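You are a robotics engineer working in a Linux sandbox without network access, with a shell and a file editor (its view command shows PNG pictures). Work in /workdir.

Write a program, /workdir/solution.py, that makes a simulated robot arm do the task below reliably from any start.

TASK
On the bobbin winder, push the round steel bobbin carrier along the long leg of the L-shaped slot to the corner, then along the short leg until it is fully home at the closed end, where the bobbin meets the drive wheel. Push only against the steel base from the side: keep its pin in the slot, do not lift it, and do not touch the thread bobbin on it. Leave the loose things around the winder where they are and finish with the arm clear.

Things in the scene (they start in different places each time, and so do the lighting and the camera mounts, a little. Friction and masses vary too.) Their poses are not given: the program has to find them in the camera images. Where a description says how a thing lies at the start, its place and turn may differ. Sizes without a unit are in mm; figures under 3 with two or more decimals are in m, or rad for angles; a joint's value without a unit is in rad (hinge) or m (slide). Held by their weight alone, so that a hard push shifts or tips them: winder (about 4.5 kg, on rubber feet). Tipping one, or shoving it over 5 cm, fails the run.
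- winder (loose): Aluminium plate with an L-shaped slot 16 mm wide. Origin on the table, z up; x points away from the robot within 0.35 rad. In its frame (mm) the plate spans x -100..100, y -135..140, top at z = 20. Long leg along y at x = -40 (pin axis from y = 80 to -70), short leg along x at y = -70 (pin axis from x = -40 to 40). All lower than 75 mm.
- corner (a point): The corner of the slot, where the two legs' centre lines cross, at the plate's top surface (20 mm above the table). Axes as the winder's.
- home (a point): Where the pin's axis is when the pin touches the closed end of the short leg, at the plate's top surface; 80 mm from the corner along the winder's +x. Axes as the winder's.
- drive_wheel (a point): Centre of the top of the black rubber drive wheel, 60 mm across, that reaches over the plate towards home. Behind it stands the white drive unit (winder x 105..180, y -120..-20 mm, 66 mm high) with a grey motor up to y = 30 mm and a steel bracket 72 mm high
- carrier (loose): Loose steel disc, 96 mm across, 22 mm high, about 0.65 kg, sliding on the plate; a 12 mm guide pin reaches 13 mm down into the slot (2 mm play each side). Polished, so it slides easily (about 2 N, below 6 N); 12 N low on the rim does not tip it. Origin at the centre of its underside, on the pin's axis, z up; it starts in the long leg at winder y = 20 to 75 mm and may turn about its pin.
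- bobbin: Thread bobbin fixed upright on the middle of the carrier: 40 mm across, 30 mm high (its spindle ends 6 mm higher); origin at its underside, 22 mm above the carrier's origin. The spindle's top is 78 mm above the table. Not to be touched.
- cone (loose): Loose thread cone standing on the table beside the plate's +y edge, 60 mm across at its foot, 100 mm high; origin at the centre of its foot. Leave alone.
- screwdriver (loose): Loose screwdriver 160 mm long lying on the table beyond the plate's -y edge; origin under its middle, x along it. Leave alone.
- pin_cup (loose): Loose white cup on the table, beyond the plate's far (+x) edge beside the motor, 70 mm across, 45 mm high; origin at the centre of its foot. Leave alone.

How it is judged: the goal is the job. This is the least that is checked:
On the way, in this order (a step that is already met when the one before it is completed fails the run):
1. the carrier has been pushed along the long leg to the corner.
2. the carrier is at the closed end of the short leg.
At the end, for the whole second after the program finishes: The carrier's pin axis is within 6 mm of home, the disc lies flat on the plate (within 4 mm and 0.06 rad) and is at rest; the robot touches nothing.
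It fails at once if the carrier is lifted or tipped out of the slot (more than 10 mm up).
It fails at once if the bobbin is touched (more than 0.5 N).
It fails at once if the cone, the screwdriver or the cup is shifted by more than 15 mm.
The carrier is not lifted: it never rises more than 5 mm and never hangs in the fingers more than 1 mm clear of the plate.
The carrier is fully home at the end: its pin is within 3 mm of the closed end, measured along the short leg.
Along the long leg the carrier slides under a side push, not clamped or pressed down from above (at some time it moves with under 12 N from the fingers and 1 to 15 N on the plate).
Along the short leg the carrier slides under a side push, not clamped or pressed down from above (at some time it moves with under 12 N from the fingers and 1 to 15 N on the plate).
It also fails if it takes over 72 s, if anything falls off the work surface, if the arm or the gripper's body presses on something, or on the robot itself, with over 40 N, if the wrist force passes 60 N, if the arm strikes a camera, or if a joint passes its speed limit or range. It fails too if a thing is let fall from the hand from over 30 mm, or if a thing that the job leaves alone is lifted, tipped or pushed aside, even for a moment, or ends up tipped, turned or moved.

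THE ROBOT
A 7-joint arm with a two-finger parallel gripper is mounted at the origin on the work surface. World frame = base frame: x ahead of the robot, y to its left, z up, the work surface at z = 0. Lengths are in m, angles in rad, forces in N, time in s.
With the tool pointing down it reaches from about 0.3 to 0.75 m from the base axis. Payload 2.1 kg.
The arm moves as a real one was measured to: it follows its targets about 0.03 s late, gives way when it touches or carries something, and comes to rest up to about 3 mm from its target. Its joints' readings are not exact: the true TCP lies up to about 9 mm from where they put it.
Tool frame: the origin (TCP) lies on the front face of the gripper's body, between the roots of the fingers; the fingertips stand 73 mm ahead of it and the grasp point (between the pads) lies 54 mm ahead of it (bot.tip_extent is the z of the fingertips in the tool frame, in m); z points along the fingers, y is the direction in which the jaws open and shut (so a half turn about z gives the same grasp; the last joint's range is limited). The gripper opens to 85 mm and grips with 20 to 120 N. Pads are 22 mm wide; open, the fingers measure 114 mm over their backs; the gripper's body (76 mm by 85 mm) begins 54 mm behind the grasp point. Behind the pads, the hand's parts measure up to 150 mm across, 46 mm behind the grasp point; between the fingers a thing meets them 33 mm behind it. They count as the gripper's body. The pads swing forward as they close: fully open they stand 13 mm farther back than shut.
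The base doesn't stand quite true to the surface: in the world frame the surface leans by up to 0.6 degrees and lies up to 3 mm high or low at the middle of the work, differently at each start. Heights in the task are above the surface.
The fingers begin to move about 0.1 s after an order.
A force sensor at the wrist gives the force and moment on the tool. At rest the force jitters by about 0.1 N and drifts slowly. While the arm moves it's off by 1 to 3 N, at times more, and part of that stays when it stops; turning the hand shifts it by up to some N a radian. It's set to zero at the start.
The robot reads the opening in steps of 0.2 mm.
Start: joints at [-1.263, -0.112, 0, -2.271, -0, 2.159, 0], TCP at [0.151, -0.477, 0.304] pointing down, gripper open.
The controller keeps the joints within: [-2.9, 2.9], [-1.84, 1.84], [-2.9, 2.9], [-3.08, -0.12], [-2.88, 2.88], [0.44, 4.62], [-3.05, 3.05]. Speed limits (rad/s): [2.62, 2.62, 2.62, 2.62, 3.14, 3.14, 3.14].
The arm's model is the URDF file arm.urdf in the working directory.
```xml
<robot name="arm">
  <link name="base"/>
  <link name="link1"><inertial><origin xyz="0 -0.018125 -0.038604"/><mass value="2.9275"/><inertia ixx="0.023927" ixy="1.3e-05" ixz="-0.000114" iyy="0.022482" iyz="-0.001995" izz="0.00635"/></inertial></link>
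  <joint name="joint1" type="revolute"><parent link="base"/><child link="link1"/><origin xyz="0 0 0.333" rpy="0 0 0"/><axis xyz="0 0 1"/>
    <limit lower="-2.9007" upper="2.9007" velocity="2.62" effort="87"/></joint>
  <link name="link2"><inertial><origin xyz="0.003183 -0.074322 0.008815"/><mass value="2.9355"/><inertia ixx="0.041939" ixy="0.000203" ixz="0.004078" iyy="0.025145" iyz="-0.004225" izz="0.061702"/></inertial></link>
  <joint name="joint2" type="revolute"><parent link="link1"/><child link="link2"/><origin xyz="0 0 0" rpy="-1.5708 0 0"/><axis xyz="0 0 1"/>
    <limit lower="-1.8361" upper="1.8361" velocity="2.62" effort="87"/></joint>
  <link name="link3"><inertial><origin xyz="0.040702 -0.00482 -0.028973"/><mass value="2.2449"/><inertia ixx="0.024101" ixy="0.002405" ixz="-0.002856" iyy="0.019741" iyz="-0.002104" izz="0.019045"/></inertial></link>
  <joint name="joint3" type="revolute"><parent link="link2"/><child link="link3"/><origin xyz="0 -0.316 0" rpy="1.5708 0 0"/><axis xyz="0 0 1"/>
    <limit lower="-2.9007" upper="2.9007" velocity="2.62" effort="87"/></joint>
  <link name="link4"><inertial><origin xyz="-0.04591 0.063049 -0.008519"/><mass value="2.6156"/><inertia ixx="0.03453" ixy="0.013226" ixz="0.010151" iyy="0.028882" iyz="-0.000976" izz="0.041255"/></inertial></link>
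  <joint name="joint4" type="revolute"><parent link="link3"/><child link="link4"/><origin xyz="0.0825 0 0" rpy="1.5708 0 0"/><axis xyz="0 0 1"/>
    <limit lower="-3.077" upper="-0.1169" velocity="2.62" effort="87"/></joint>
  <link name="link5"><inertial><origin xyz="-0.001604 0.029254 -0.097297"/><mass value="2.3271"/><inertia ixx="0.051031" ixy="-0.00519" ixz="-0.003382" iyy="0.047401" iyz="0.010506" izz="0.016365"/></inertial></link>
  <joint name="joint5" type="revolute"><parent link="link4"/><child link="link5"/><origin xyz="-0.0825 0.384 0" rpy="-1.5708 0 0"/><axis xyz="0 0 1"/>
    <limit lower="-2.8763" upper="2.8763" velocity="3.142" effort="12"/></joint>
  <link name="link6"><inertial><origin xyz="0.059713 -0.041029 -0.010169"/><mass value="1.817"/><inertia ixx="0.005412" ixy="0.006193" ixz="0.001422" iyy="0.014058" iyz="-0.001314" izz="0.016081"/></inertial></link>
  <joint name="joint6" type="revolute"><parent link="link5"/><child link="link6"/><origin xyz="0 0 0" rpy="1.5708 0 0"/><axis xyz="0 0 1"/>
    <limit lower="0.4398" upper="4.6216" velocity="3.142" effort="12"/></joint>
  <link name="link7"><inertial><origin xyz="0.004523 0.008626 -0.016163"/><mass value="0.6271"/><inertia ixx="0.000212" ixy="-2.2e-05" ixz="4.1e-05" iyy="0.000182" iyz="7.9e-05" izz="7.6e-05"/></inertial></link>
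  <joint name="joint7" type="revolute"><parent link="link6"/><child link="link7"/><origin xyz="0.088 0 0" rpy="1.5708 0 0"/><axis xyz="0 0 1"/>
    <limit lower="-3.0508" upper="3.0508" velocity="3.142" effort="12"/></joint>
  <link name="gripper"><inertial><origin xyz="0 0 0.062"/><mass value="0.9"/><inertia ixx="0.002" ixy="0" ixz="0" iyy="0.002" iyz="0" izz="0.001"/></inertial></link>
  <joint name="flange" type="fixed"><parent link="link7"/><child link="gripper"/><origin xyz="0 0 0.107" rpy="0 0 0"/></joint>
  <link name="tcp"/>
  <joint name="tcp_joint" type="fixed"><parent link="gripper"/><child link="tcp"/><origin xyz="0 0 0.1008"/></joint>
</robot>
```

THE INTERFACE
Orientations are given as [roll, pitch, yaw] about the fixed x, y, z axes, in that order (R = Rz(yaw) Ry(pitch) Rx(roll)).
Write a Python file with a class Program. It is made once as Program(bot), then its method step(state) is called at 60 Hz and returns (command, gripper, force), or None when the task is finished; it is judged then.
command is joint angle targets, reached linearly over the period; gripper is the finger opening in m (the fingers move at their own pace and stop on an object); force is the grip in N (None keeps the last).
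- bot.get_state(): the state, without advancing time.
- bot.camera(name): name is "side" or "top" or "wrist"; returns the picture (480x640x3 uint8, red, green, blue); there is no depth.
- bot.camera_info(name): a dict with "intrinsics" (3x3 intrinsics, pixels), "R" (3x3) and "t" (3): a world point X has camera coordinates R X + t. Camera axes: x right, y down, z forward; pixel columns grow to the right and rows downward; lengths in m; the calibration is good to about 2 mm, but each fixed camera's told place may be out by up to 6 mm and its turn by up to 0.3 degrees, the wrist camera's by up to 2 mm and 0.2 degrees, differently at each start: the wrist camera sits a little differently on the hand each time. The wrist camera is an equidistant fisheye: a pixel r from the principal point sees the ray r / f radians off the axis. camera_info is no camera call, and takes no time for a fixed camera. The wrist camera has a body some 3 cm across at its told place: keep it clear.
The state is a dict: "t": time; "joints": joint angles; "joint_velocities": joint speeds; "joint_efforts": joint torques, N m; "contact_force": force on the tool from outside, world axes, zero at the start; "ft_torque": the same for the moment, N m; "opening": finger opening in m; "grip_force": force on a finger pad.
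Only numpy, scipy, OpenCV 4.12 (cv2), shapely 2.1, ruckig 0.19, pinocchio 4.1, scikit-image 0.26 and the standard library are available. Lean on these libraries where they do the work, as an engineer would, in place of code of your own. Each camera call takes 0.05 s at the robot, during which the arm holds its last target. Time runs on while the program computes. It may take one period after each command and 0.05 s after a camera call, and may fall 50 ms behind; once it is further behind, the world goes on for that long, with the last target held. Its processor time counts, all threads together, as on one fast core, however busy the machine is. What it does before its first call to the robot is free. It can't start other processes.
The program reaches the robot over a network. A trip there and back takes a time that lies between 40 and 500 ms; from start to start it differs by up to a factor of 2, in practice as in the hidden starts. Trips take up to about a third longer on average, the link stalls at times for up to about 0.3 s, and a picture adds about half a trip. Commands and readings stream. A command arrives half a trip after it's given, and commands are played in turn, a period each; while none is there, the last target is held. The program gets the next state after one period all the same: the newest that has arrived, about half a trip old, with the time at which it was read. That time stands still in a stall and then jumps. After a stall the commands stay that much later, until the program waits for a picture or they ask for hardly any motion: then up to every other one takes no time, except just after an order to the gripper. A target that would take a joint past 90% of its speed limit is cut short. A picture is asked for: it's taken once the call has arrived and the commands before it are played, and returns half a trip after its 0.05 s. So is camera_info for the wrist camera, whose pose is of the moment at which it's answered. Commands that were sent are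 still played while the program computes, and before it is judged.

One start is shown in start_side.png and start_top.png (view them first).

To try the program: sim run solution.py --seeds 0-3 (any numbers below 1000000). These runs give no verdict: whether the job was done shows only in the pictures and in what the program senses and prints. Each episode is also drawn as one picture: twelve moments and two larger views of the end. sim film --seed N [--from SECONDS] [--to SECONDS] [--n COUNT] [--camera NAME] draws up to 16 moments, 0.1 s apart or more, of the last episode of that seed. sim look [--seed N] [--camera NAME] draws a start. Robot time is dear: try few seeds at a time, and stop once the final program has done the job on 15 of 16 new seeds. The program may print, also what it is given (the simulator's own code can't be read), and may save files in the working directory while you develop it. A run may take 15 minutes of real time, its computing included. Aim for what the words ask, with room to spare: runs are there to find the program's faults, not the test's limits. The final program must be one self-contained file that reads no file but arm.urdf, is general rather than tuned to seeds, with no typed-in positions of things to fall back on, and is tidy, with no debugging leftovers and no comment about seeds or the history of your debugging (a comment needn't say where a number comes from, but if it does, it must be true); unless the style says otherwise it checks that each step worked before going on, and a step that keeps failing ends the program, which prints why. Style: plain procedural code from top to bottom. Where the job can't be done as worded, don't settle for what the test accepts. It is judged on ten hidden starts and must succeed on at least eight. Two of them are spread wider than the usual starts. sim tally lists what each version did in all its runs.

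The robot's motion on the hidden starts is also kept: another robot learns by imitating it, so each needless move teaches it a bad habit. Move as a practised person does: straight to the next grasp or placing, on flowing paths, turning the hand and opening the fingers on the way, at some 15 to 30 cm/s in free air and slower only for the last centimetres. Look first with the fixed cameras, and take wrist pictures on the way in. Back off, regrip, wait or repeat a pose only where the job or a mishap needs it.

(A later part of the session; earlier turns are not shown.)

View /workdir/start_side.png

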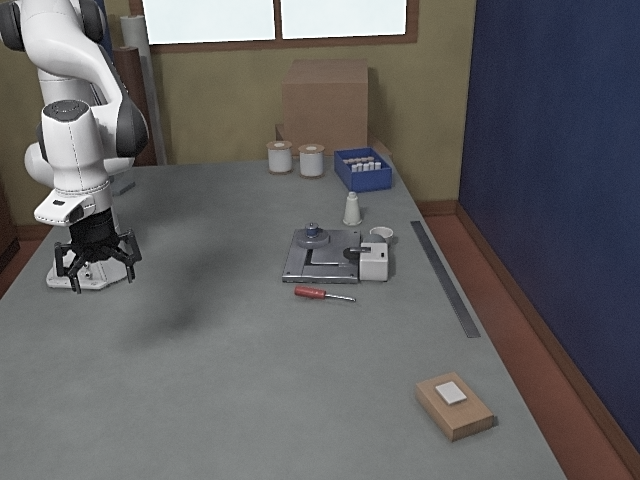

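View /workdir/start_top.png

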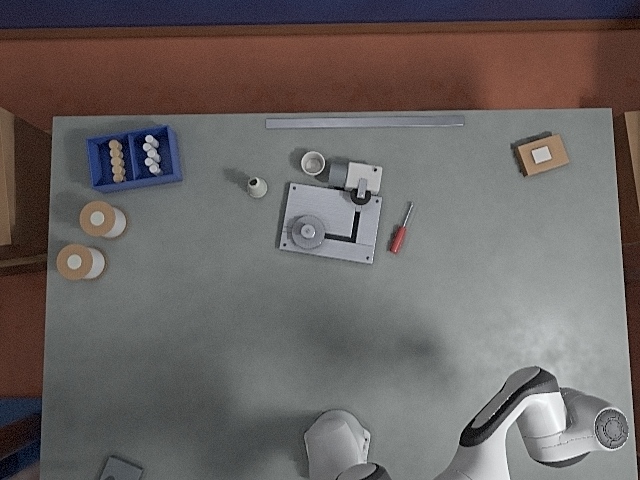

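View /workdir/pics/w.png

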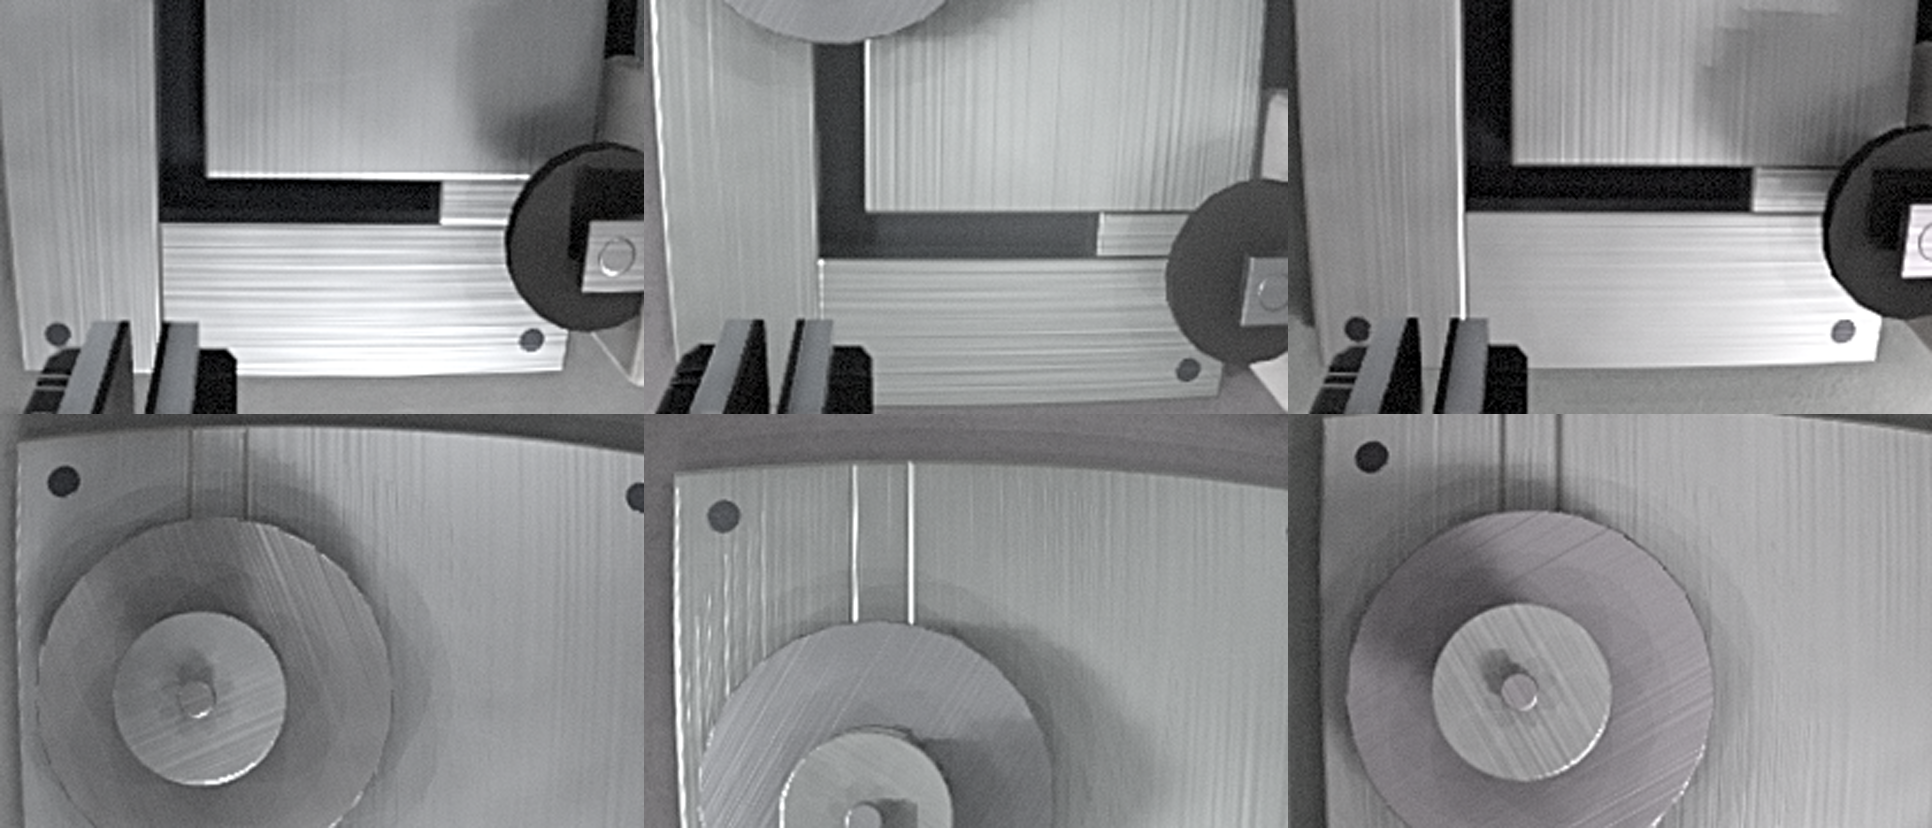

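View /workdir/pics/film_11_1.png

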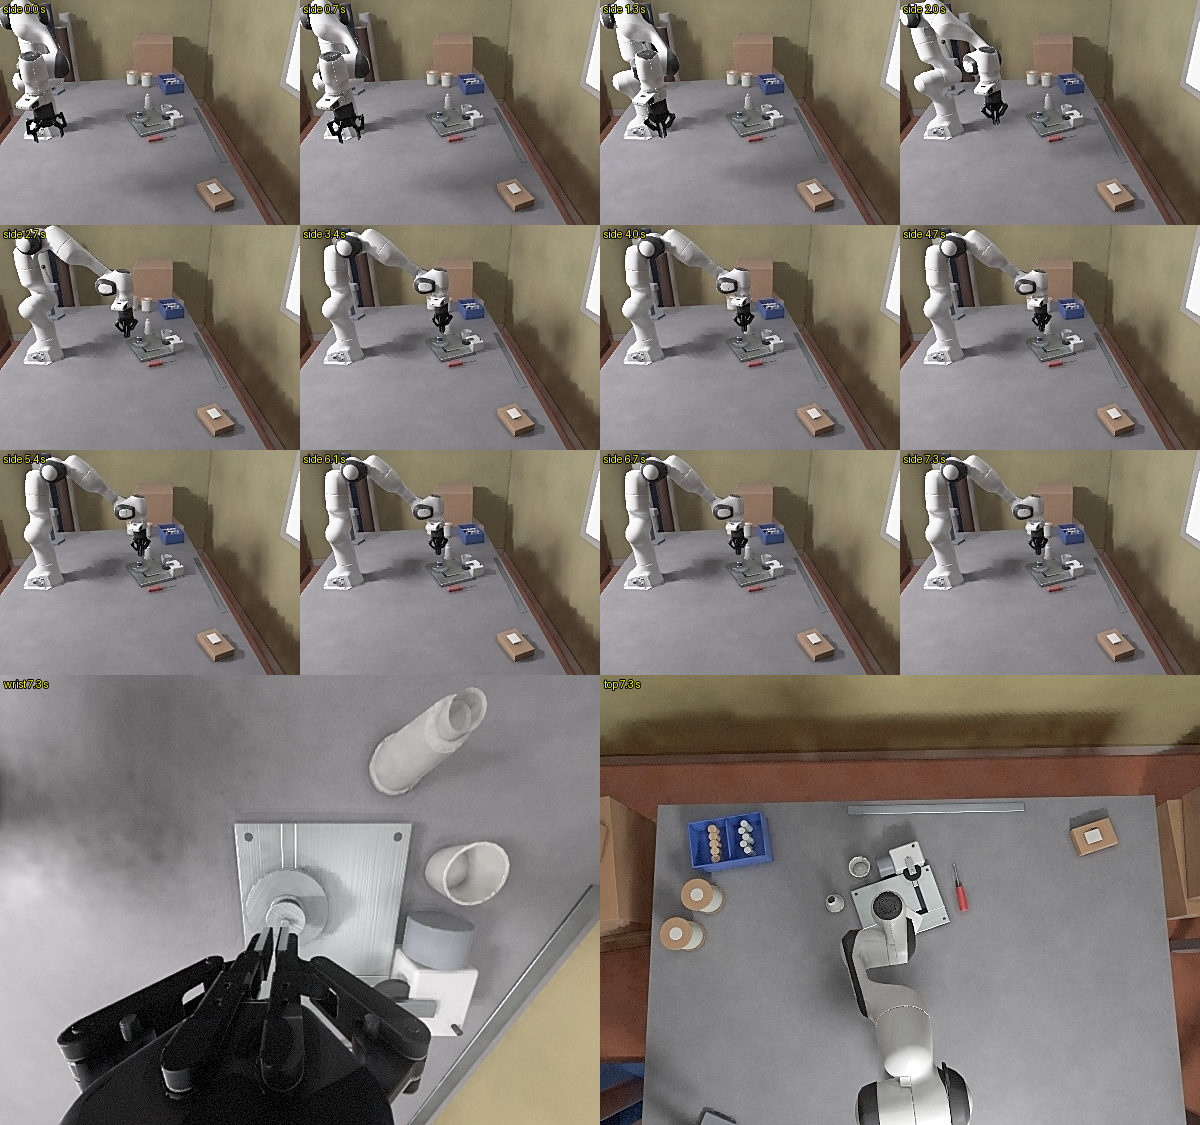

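```bash
cd /workdir; cat > solution.py <<'E'
"""Push the bobbin carrier along the winder's L-shaped slot until it is home.

The top camera finds the winder. One wrist picture on the way in measures the plate and the
carrier relative to the hand. The nearly shut fingers then push the disc's rim along the long
leg, swing round the disc and push it along the short leg. Each push ends when the slot's wall
is felt, and a wrist picture from the final pose confirms the result.

A hand pose is [x, y, z, heading]: the fingertips in the winder's frame, and the direction in
which the fingers' narrow side faces. The hand always points down.
"""
from types import SimpleNamespace

import cv2
import numpy as np
import pinocchio as pin
from ruckig import InputParameter, Ruckig, Trajectory
from scipy.interpolate import BSpline
from scipy.optimize import least_squares
from scipy.spatial.transform import Rotation

DT = 1 / 60

# The winder, in its own frame.
PLATE_Z = 0.020
CORNER = np.array([-0.040, -0.070])
HOME = np.array([0.040, -0.070])
SLOT_HALF = 0.008
PIN_RADIUS = 0.006
PLAY = SLOT_HALF - PIN_RADIUS
SCREWS = np.array([[-0.085, 0.125], [0.085, 0.125], [-0.085, -0.120], [0.085, -0.120]])
SCREW_RADIUS = 0.005
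DISC_RADIUS, DISC_TOP = 0.048, 0.042
BOBBIN_RADIUS, BOBBIN_TOP = 0.020, 0.072

# The push.
OPENING, GRIP = 0.006, 20.0
REACH = DISC_RADIUS + 0.011     # from the fingertips' middle to the pin, when they touch the rim
PUSH_Z = PLATE_Z + 0.008
GAP = 0.010                     # left between fingers and rim while the hand moves round the disc
LONG_HEADING, SHORT_HEADING = -np.pi / 2, 0.0
VIEW = np.array([-0.075, -0.020, 0.150, LONG_HEADING])
CLEAR = np.array([-0.045, -0.070, 0.170, SHORT_HEADING])
FREE_SPEED, NEAR_SPEED, SLIDE_SPEED, FEEL_SPEED = 0.28, 0.12, 0.08, 0.010
STOP_FORCE = 4.0                # rise above the sliding force that marks the slot's wall
JAM_FORCE = 15.0
WALL_WINDOW = 0.006             # the wall must be felt this close to where it was seen
HOME_TOLERANCE = 0.003
TRIES = 3


class Failure(Exception):
    """A step did not work; the message says why."""


# ---------------------------------------------------------------- vision

def project(points, camera):
    """Pixels of world points."""
    rays = points @ camera["R"].T + camera["t"]
    if camera["fisheye"]:
        off_axis = np.linalg.norm(rays[..., :2], axis=-1, keepdims=True) + 1e-12
        flat = rays[..., :2] / off_axis * np.arctan2(off_axis, rays[..., 2:])
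    else:
        flat = rays[..., :2] / rays[..., 2:]
    return flat * np.diag(camera["intrinsics"])[:2] + camera["intrinsics"][:2, 2]


def to_world(points, winder):
    return points @ winder.rotation.T + winder.translation


def at_height(xy, z):
    return np.concatenate([xy, np.full(xy.shape[:-1] + (1,), z)], axis=-1)


def sample(image, pixels):
    return cv2.remap(image, pixels.astype(np.float32), None, cv2.INTER_LINEAR,
                     borderMode=cv2.BORDER_REPLICATE)


def in_wrist_view(pixels):
    """Which pixels lie in the wrist picture and clear of the shut hand's outline."""
    col, row = pixels[..., 0], pixels[..., 1]
    last_row = np.where(abs(col - 272) < 62, 278, 326)
    return (col > 3) & (col < 636) & (row > 3) & (row < last_row)


def take_picture(bot, name):
    """The picture's log colours, so that contrasts do not depend on the light, and its camera."""
    image = np.log(bot.camera(name).astype(np.float32) + 10)
    return image, dict(bot.camera_info(name), fisheye=name == "wrist")


def circle(count):
    angles = np.linspace(0, 2 * np.pi, count, endpoint=False)
    return np.column_stack([np.cos(angles), np.sin(angles)])


MAP_CELL = 0.003
TEMPLATE_HALF = 56
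TEMPLATE_YAWS = np.arange(-0.72, 0.73, 0.04)


def make_template(yaw):
    """A filter for the dark slot and screws on the lighter plate, turned by yaw."""
    size = 2 * TEMPLATE_HALF + 1
    steps = (np.arange(3 * size) - (3 * size - 1) / 2) * MAP_CELL / 3
    xy = np.stack(np.meshgrid(steps, steps, indexing="ij"), axis=-1)
    xy = xy @ Rotation.from_euler("z", yaw).as_matrix()[:2, :2]
    dx, dy = np.moveaxis(xy - CORNER, -1, 0)
    from_long = np.maximum(abs(dx), abs(dy - 0.016) - 0.016)
    from_short = np.maximum(abs(dy), abs(dx - 0.039) - 0.039)
    from_slot = np.minimum(from_long, from_short) - SLOT_HALF
    from_screw = np.linalg.norm(xy[:, :, None] - SCREWS, axis=-1).min(axis=-1) - SCREW_RADIUS
    template = np.zeros(dx.shape)
    for distance, border, weight in ((from_slot, 0.010, 0.6), (from_screw, 0.007, 0.4)):
        dark, light = distance < 0, (distance >= 0) & (distance < border)
        template += weight * (light / light.sum() - dark / dark.sum())
    return template.reshape(size, 3, size, 3).sum(axis=(1, 3)).astype(np.float32)


TEMPLATES = [make_template(yaw) for yaw in TEMPLATE_YAWS]


def search_winder(image, camera, low, high, yaw_range):
    """The winder's rough pose, with its origin between low and high; None if it is not there."""
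    margin = TEMPLATE_HALF * MAP_CELL
    xs, ys = (np.arange(a - margin, b + margin, MAP_CELL) for a, b in zip(low, high))
    grid = at_height(np.stack(np.meshgrid(xs, ys, indexing="ij"), axis=-1), PLATE_Z)
    plan = sample(image, project(grid, camera)).mean(axis=-1)
    turns = np.flatnonzero((TEMPLATE_YAWS > yaw_range[0]) & (TEMPLATE_YAWS < yaw_range[1]))
    scores = np.array([cv2.matchTemplate(plan, TEMPLATES[k], cv2.TM_CCORR) for k in turns])
    k, i, j = np.unravel_index(scores.argmax(), scores.shape)
    if scores[k, i, j] < 0.3:
        return None
    return pin.SE3(Rotation.from_euler("z", TEMPLATE_YAWS[turns[k]]).as_matrix(),
                   np.array([xs[i + TEMPLATE_HALF], ys[j + TEMPLATE_HALF], 0.0]))


def make_edges():
    """Points on the rims of the slot and the screws, and their normals from dark to light."""
    inner, outer, end = CORNER + SLOT_HALF, CORNER - SLOT_HALF, HOME[0] + PIN_RADIUS
    outline = np.array([[outer[0], 0.0], outer, [end, outer[1]], [end, inner[1]], inner, [inner[0], 0.0]])
    points, normals = [], []
    for a, b in zip(outline, outline[1:]):
        length = np.linalg.norm(b - a)
        along = (b - a) / length
        for distance in np.arange(0.003, length - 0.002, 0.003):
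            points.append(a + distance * along)
            normals.append([along[1], -along[0]])
    for screw in SCREWS:
        points.extend(screw + SCREW_RADIUS * circle(20))
        normals.extend(circle(20))
    return at_height(np.array(points), PLATE_Z), at_height(np.array(normals), 0.0)


EDGE_POINTS, EDGE_NORMALS = make_edges()


def fit_winder(image, camera, guess):
    """Refine the winder's pose on the edges in a wrist picture; None if they do not fit."""
    grey = cv2.GaussianBlur(image.mean(axis=-1), (0, 0), 0.8)

    def pose(x):
        return guess * pin.SE3(pin.exp3(x[3:]), x[:3])

    def errors(x, points, seen, across):
        miss = ((project(to_world(points, pose(x)), camera) - seen) * across).sum(axis=-1)
        tilt = pose(x).rotation[:2, 2]
        return np.r_[miss, tilt / 0.02]

    x = np.zeros(6)
    for span in (0.009, 0.005, 0.003, 0.002):
        offsets = np.linspace(-span, span, 41)
        lines = EDGE_POINTS[:, None] + offsets[:, None] * EDGE_NORMALS[:, None]
        pixels = project(to_world(lines, pose(x)), camera)
        step = 0.001 * EDGE_NORMALS[:, None]
        rise = (sample(grey, project(to_world(lines + step, pose(x)), camera))
                - sample(grey, project(to_world(lines - step, pose(x)), camera)))
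        found = (rise.max(axis=1) > 0.2) & in_wrist_view(pixels).all(axis=1)
        if found.sum() < 40:
            return None
        seen = pixels[found, rise[found].argmax(axis=1)]
        across = pixels[found, -1] - pixels[found, 0]
        across /= np.linalg.norm(across, axis=-1, keepdims=True)
        fit = least_squares(errors, x, args=(EDGE_POINTS[found], seen, across), loss="soft_l1",
                            f_scale=0.5, x_scale=[1, 1, 1, 10, 10, 10], max_nfev=10)
        x = fit.x
    agree = EDGE_POINTS[found][abs(fit.fun[:-2]) < 1.0]
    if len(agree) < max(40, 0.7 * found.sum()) or np.ptp(agree[:, 1]) < 0.15:
        return None
    return pose(x)


def find_carrier(image, camera, winder, low, high):
    """The pin's place between low and high, from the disc's and bobbin's rims; None if unseen."""
    image = cv2.GaussianBlur(image, (0, 0), 0.8)
    normals = np.vstack([circle(72), circle(36)])
    rims = np.vstack([at_height(DISC_RADIUS * circle(72), DISC_TOP),
                      at_height(BOBBIN_RADIUS * circle(36), BOBBIN_TOP)])
    step = at_height(0.0008 * normals, 0.0)
    xs, ys = (np.arange(a, b, 0.001) for a, b in zip(low, high))
    places = np.stack(np.meshgrid(xs, ys), axis=-1).reshape(-1, 2)
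    points = at_height(places, 0.0)[:, None] + rims
    outside, inside = (project(to_world(points + s, winder), camera) for s in (step, -step))
    contrast = np.linalg.norm(sample(image, outside) - sample(image, inside), axis=-1)
    visible = in_wrist_view(outside)
    scores = (np.minimum(contrast, 0.15) * visible).sum(axis=1) / np.maximum(visible.sum(axis=1), 15)
    if scores.max() < 1.5 * np.median(scores):
        return None
    return places[scores.argmax()]
E
cat > dev/cal.py <<'E'
import sys;sys.path.insert(0,'.')
import pickle,glob,time,numpy as np,cv2
import solution as S
from solution import *
np.set_printoptions(precision=2,suppress=True,linewidth=150)
L=lambda im:np.log(im.astype(np.float32)+10)
out=[]
for f in sorted(glob.glob('data/q_*')):
    d=pickle.load(open(f,'rb'))
    w=search_winder(L(d['top'][0]),dict(d['top'][1],fisheye=False),(.3,-.45),(.85,.45),(-1,1))
    yaw=pin.rpy.matrixToRpy(w.rotation)[2];print('top',w.translation*1e3,yaw)
    for v in d['views'][:2]:
        im,cam=L(v[0]),dict(v[1],fisheye=True);t0=time.process_time()
        g=search_winder(im,cam,w.translation[:2]-.035,w.translation[:2]+.035,(yaw-.1,yaw+.1));t1=time.process_time()
        p=fit_winder(im,cam,g);t2=time.process_time()
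        if p is None: print('none',g.translation);continue
        c=find_carrier(im,cam,p,(-.043,0),(-.0365,.09));t3=time.process_time()
        print(g.translation*1e3,p.translation*1e3,np.degrees(pin.rpy.matrixToRpy(p.rotation)),c*1e3,np.diff([t0,t1,t2,t3])*1e3)
        X,Y=np.meshgrid(np.arange(.15,-.145,-.0005),np.arange(-.11,.11,.0005),indexing='ij')
        r=sample(v[0],project(to_world(np.stack([Y,X,X*0+.02],-1),p),cam))[...,::-1].copy()
        for e in list(EDGE_POINTS)+[[x,y] for x in(-.1,.1) for y in np.linspace(-.135,.14,25)]+[[x,y] for x in np.linspace(-.1,.1,20) for y in (-.135,.14)]: r[int(round((.15-e[1])/.0005)),int(round((e[0]+.11)/.0005))]=(0,0,255)
        out.append(r)
cv2.imwrite('pics/w.png',np.vstack([np.hstack(out[0::2]),np.hstack(out[1::2])]))
E
python3 dev/cal.py
```

View /workdir/pics/w.png

```text
top [528. -33.   0.] -0.27999999999999936
none [ 0.53 -0.04  0.  ]
[529. -41.   0.] [527.7  -39.6    3.09] [  1.01  -0.77 -17.39] [-40.  60.] [12.89 52.58 28.02]
top [576.  39.   0.] 0.320000000000001
none [0.59 0.02 0.  ]
[589.  22.   0.] [585.57  22.08   5.08] [ 0.28 -0.45 17.01] [-41.  43.] [10.93 48.87 31.27]
top [ 603. -123.    0.] -0.07999999999999963
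none [ 0.61 -0.12  0.  ]
[ 610. -128.    0.] [ 608.12 -125.27    8.43] [ 0.26 -0.16 -5.85] [-39.  55.] [10.84 56.37 29.34]
Traceback (most recent call last):
  File "/workdir/dev/cal.py", line 23, in <module>
    cv2.imwrite('pics/w.png',np.vstack([np.hstack(out[0::2]),np.hstack(out[1::2])]))
                             ~~~~~~~~~^^^^^^^^^^^^^^^^^^^^^^^^^^^^^^^^^^^^^^^^^^^^^
ValueError: all the input array dimensions except for the concatenation axis must match exactly, but along dimension 1, the array at index 0 has size 880 and the array at index 1 has size 440
```

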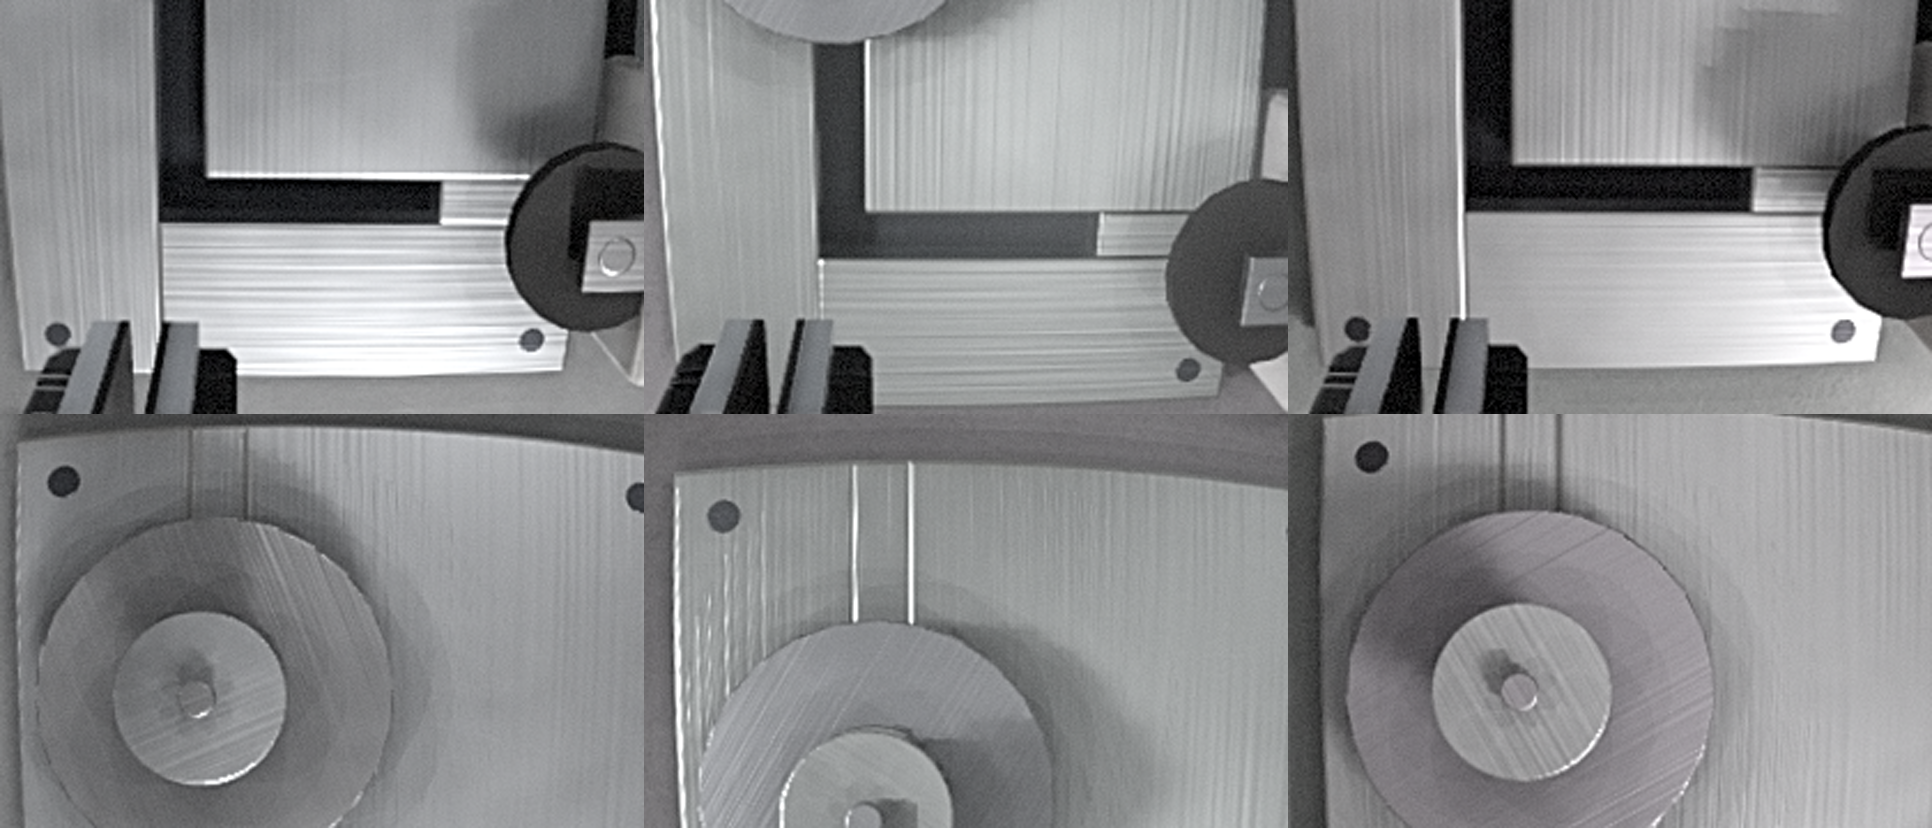

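```bash
cd /workdir; cat > dev/cal2.py <<'E'
import sys;sys.path.insert(0,'.')
import pickle,glob,time,numpy as np,cv2
from solution import *
np.set_printoptions(precision=2,suppress=True,linewidth=150)
L=lambda im:np.log(im.astype(np.float32)+10)
P=list(EDGE_POINTS[:-80]);Nn=list(EDGE_NORMALS[:-80]);ns=len(P)
for y in np.arange(-.13,.137,.004):
    P.append([-.1,y,.02]);Nn.append([1,0,0])
    if y>.03:P.append([.1,y,.02]);Nn.append([-1,0,0])
for x in np.arange(-.095,.097,.004):
    P.append([x,.14,.02]);Nn.append([0,-1,0]);P.append([x,-.135,.02]);Nn.append([0,1,0])
P=np.array(P);Nn=np.array(Nn,float);out=[]
for f in sorted(glob.glob('data/q_*')):
    d=pickle.load(open(f,'rb'))
    w=search_winder(L(d['top'][0]),dict(d['top'][1],fisheye=False),(.3,-.45),(.85,.45),(-1,1))
    yaw=pin.rpy.matrixToRpy(w.rotation)[2]
    v=d['views'][1];im,cam=L(v[0]),dict(v[1],fisheye=True)
    p0=fit_winder(im,cam,search_winder(im,cam,w.translation[:2]-.035,w.translation[:2]+.035,(yaw-.1,yaw+.1)))
    V=[(cv2.GaussianBlur(L(v[0]).mean(-1),(0,0),.7),dict(v[1],fisheye=True)) for v in d['views'][:2]]
    pose=lambda x:p0*pin.SE3(pin.exp3(x[3:]),x[:3]);x=np.zeros(6)
    for span in(.004,.003,.002):
        obs=[]
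        for g,cam in V:
            l=P[:,None]+np.linspace(-span,span,61)[:,None]*Nn[:,None];pr=lambda X:project(to_world(X,pose(x)),cam)
            px=pr(l);r=sample(g,pr(l+.0007*Nn[:,None]))-sample(g,pr(l-.0007*Nn[:,None]))
            ok=(r.max(1)>.1)&in_wrist_view(px).all(1);a=px[ok,-1]-px[ok,0];a/=np.linalg.norm(a,axis=1)[:,None]
            obs.append((P[ok],px[ok,r[ok].argmax(1)],a,cam))
        fit=least_squares(lambda x:np.concatenate([((project(to_world(p,pose(x)),c)-s)*a).sum(1) for p,s,a,c in obs]),x,loss='soft_l1',f_scale=.5);x=fit.x
    p=pose(x);print(p.translation*1e3,np.degrees(pin.rpy.matrixToRpy(p.rotation)),np.median(abs(fit.fun)))
    for g,cam in V:
        for s in SCREWS:
            G=np.stack(np.meshgrid(*[np.arange(-.009,.009,.0002)]*2),-1)+s;px=project(to_world(at_height(G,.02),p),cam)
            if not in_wrist_view(px[45,45]):continue
            r=sample(g,px);m=r<(np.percentile(r,5)+np.percentile(r,70))/2;print('  ',G[m].mean(0)*1e3,np.sqrt(m.sum()/np.pi)*.2)
    X,Y=np.meshgrid(np.arange(.15,-.145,-.0005),np.arange(-.11,.11,.0005),indexing='ij')
    for v in d['views'][:2]:
        r=sample(v[0],project(to_world(np.stack([Y,X,X*0+.02],-1),p),dict(v[1],fisheye=True)))[...,::-1].copy()
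        for e in list(P)+list(EDGE_POINTS): r[int(round((.15-e[1])/.0005)),int(round((e[0]+.11)/.0005))]=(0,0,255)
        out.append(r)
cv2.imwrite('pics/w.png',np.vstack([np.hstack(out[0::2]),np.hstack(out[1::2])]))
E
python3 dev/cal2.py
```

View /workdir/pics/w.png

```text
[527.67 -39.57   1.77] [  0.78  -1.24 -17.36] 0.3388769679436762
   [  87.07 -119.1 ] 5.133815206648743
   [-85.32 125.69] 4.813830046250072
   [ 85.76 125.13] 4.8938365150941046
[585.58  21.88   2.49] [ 1.29  0.11 17.03] 0.5393813442393824
   [ 85.1  128.47] 5.6113468919057725
   [  89.4  -121.05] 5.4700209598571305
   [-84.99 125.49] 4.836259963730749
   [ 85.4  125.88] 5.007003758320475
[ 608.4  -124.89    7.32] [ 0.57  0.69 -5.97] 0.6378379627626474
   [  87.34 -121.42] 4.887327885381914
   [-85.66 124.37] 4.745904291740936
   [ 84.89 125.4 ] 4.96102009668684
```

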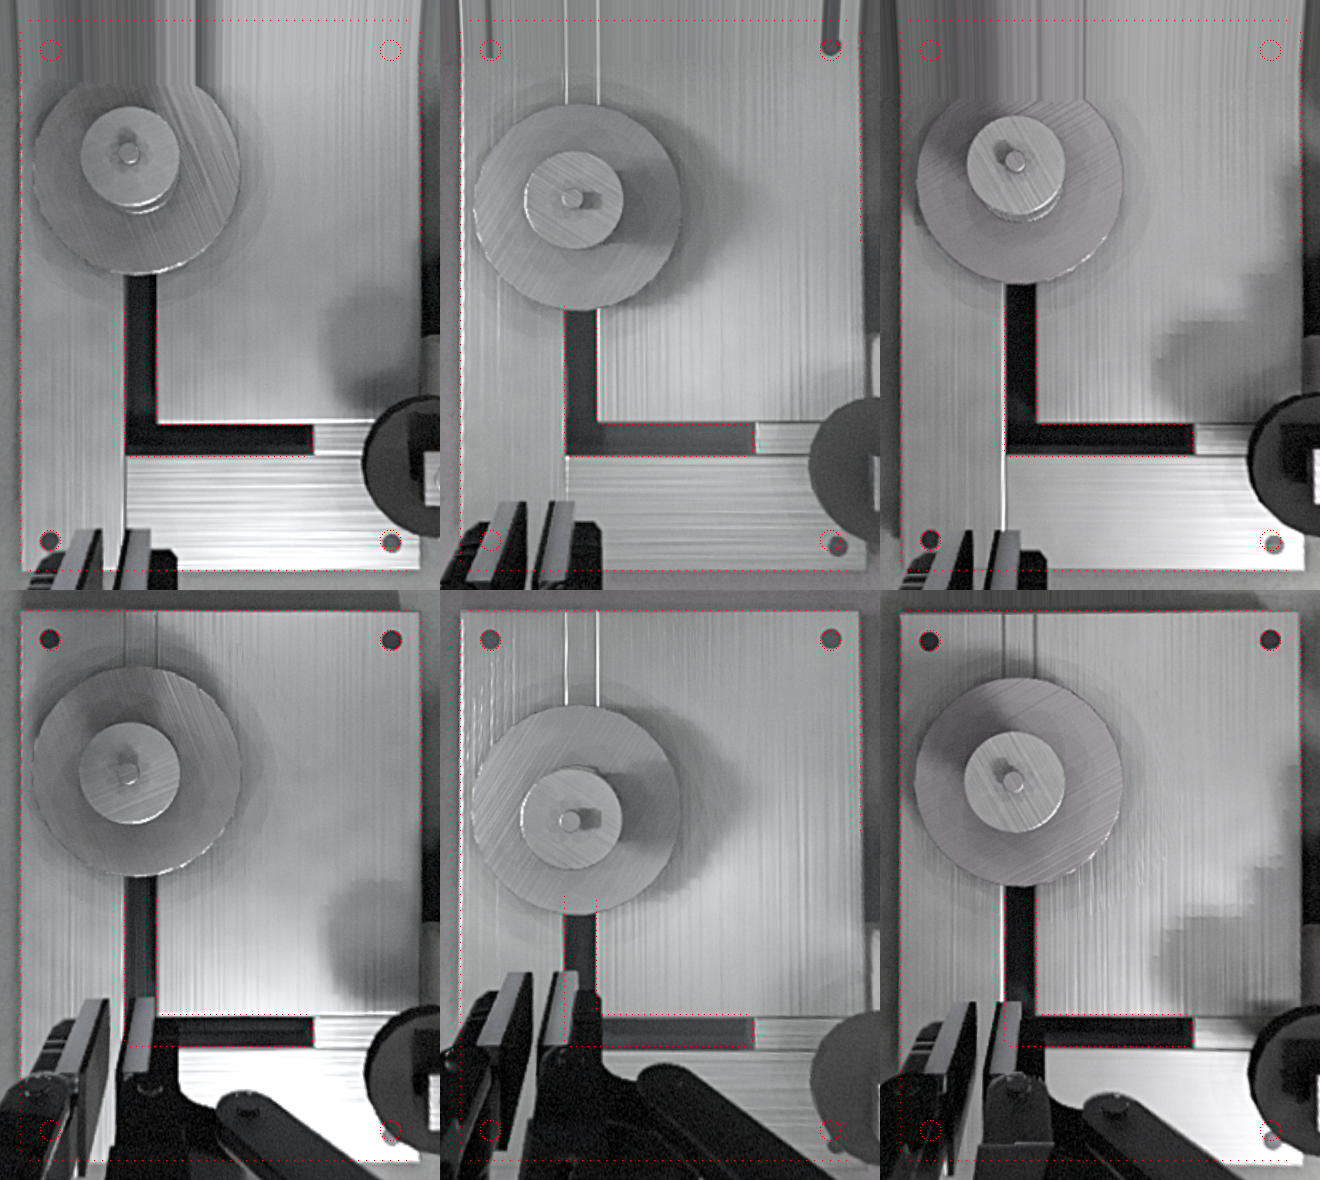

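```bash
cd /workdir; cat > dev/cal3.py <<'E'
import sys;sys.path.insert(0,'.')
import pickle,glob,time,numpy as np,cv2
from solution import *
np.set_printoptions(precision=3,suppress=True,linewidth=150)
L=lambda im:np.log(im.astype(np.float32)+10)
P=list(EDGE_POINTS);Nn=list(EDGE_NORMALS)
for y in np.arange(-.13,.137,.006):
    P.append([-.1,y,.02]);Nn.append([1,0,0])
    if y>.03 or y<-.12:P.append([.1,y,.02]);Nn.append([-1,0,0])
for x in np.arange(-.095,.097,.006):
    P.append([x,.14,.02]);Nn.append([0,-1,0]);P.append([x,-.135,.02]);Nn.append([0,1,0])
P=np.array(P);Nn=np.array(Nn,float)
V=[]
for f in sorted(glob.glob('data/q_*')):
    d=pickle.load(open(f,'rb'))
    w=search_winder(L(d['top'][0]),dict(d['top'][1],fisheye=False),(.3,-.45),(.85,.45),(-1,1))
    yaw=pin.rpy.matrixToRpy(w.rotation)[2]
    v=d['views'][1];im,cam=L(v[0]),dict(v[1],fisheye=True)
    p0=fit_winder(im,cam,search_winder(im,cam,w.translation[:2]-.035,w.translation[:2]+.035,(yaw-.1,yaw+.1)))
    V+=[(cv2.GaussianBlur(L(v[0]).mean(-1),(0,0),.7),dict(v[1],fisheye=True),p0,v[0]) for v in d['views'][:2]]
def pr(X,i,x,k):
    _,cam,p0,_=V[i];u=project(to_world(X,p0*pin.SE3(pin.exp3(x[6*i+3:6*i+6]),x[6*i:6*i+3])),cam)
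    c=cam['intrinsics'][:2,2];dd=u-c;r2=(dd**2).sum(-1,keepdims=True)/374**2
    return c+k[2:4]*374+dd*(1+k[0]+k[1]*r2)
for free in ([],[0],[1],[0,1],[0,1,2,3]):
    x=np.zeros(6*len(V)+len(free))
    def K(x):
        k=np.zeros(4);k[free]=x[6*len(V):];return k
    for span in(.006,.005,.004,.003,.002):
        obs=[]
        for i,(g,cam,_,_) in enumerate(V):
            l=P[:,None]+np.linspace(-span,span,61)[:,None]*Nn[:,None];q=lambda X:pr(X,i,x,K(x))
            px=q(l);r=sample(g,q(l+.0007*Nn[:,None]))-sample(g,q(l-.0007*Nn[:,None]))
            ok=(r.max(1)>.15)&in_wrist_view(px).all(1);a=px[ok,-1]-px[ok,0];a/=np.linalg.norm(a,axis=1)[:,None]
            obs.append((P[ok],px[ok,r[ok].argmax(1)],a))
        fit=least_squares(lambda x:np.concatenate([((pr(p,i,x,K(x))-s)*a).sum(1) for i,(p,s,a) in enumerate(obs)]),x,loss='soft_l1',f_scale=.5,max_nfev=20);x=fit.x
    print(free,K(x),np.median(abs(fit.fun)),fit.cost)
    for i in range(len(V)):
        p=V[i][2]*pin.SE3(pin.exp3(x[6*i+3:6*i+6]),x[6*i:6*i+3]);print('   ',p.translation*1e3,np.degrees(pin.rpy.matrixToRpy(p.rotation)))
    if not free:
        out=[];n=0
        for i,(p,s,a) in enumerate(obs):
            im=cv2.resize(V[i][3][:360,160:520,::-1],None,fx=1.7,fy=1.7)
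            for ss,aa,e in zip(s,a,fit.fun[n:n+len(p)]):
                b=(ss-[160,0])*1.7;cv2.line(im,tuple(b.astype(int)),tuple((b-aa*e*10).astype(int)),(0,0,255))
            n+=len(p);out.append(im)
        cv2.imwrite('pics/w.png',np.vstack([np.hstack(out[0::2]),np.hstack(out[1::2])]))
E
python3 dev/cal3.py
```

View /workdir/pics/w.png

```text
[] [0. 0. 0. 0.] 0.39501506057363 145.53675407798033
    [527.683 -39.211   1.934] [  0.72   -2.146 -17.158]
    [527.684 -39.835   2.314] [  0.849  -1.175 -17.42 ]
    [585.52   23.39    4.415] [-0.322 -1.128 17.287]
    [585.579  21.572   4.477] [ 0.273 -0.002 16.992]
    [ 608.692 -124.219    7.599] [ 0.246 -0.378 -5.756]
    [ 607.985 -125.438    7.982] [ 0.116 -0.156 -5.939]
[0] [0.015 0.    0.    0.   ] 0.394757252960968 145.779256370981
    [527.276 -40.415  -2.359] [  0.698  -2.086 -17.154]
    [527.306 -40.964  -1.696] [  0.884  -1.112 -17.429]
    [585.895  22.13    0.089] [-0.357 -0.991 17.269]
    [585.887  20.438   0.553] [ 0.277  0.154 16.982]
    [ 608.558 -125.473    3.396] [ 0.234 -0.196 -5.783]
    [ 607.827 -126.628    4.068] [ 0.077  0.011 -5.936]
[1] [ 0. -0.  0.  0.] 0.397687195561931 146.59725622992585
    [527.69  -39.194   1.991] [  0.721  -2.145 -17.151]
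    [527.698 -39.805   2.341] [  0.865  -1.161 -17.422]
    [585.522  23.391   4.439] [-0.308 -1.122 17.285]
    [585.57   21.59    4.492] [ 0.279  0.026 16.994]
    [ 608.677 -124.216    7.611] [ 0.279 -0.386 -5.754]
    [ 607.995 -125.423    8.022] [ 0.123 -0.135 -5.929]
[0, 1] [ 0.03  -0.009  0.     0.   ] 0.3886704793657936 144.80776086129674
    [526.937 -41.548  -6.269] [  0.877  -2.073 -17.163]
    [527.039 -41.856  -5.301] [  0.995  -1.128 -17.432]
    [586.263  21.008  -3.864] [-0.138 -1.091 17.293]
    [586.166  19.534  -3.083] [ 0.397  0.171 16.981]
    [ 608.449 -126.636   -0.458] [ 0.424 -0.177 -5.782]
    [ 607.733 -127.558    0.538] [ 0.198 -0.029 -5.937]
[0, 1, 2, 3] [ 0.048 -0.018 -0.016  0.   ] 0.39610098038467834 140.00330829159168
    [530.994 -44.082 -10.734] [  1.153  -2.952 -17.056]
    [530.967 -44.125  -9.457] [  1.169  -1.91  -17.32 ]
    [590.995  21.307  -7.992] [ 0.017 -1.907 17.391]
    [590.658  19.838  -7.207] [ 0.602 -0.592 17.107]
    [ 612.858 -128.206   -4.586] [ 0.674 -0.925 -5.669]
    [ 611.93  -128.998   -3.476] [ 0.441 -0.767 -5.818]
```

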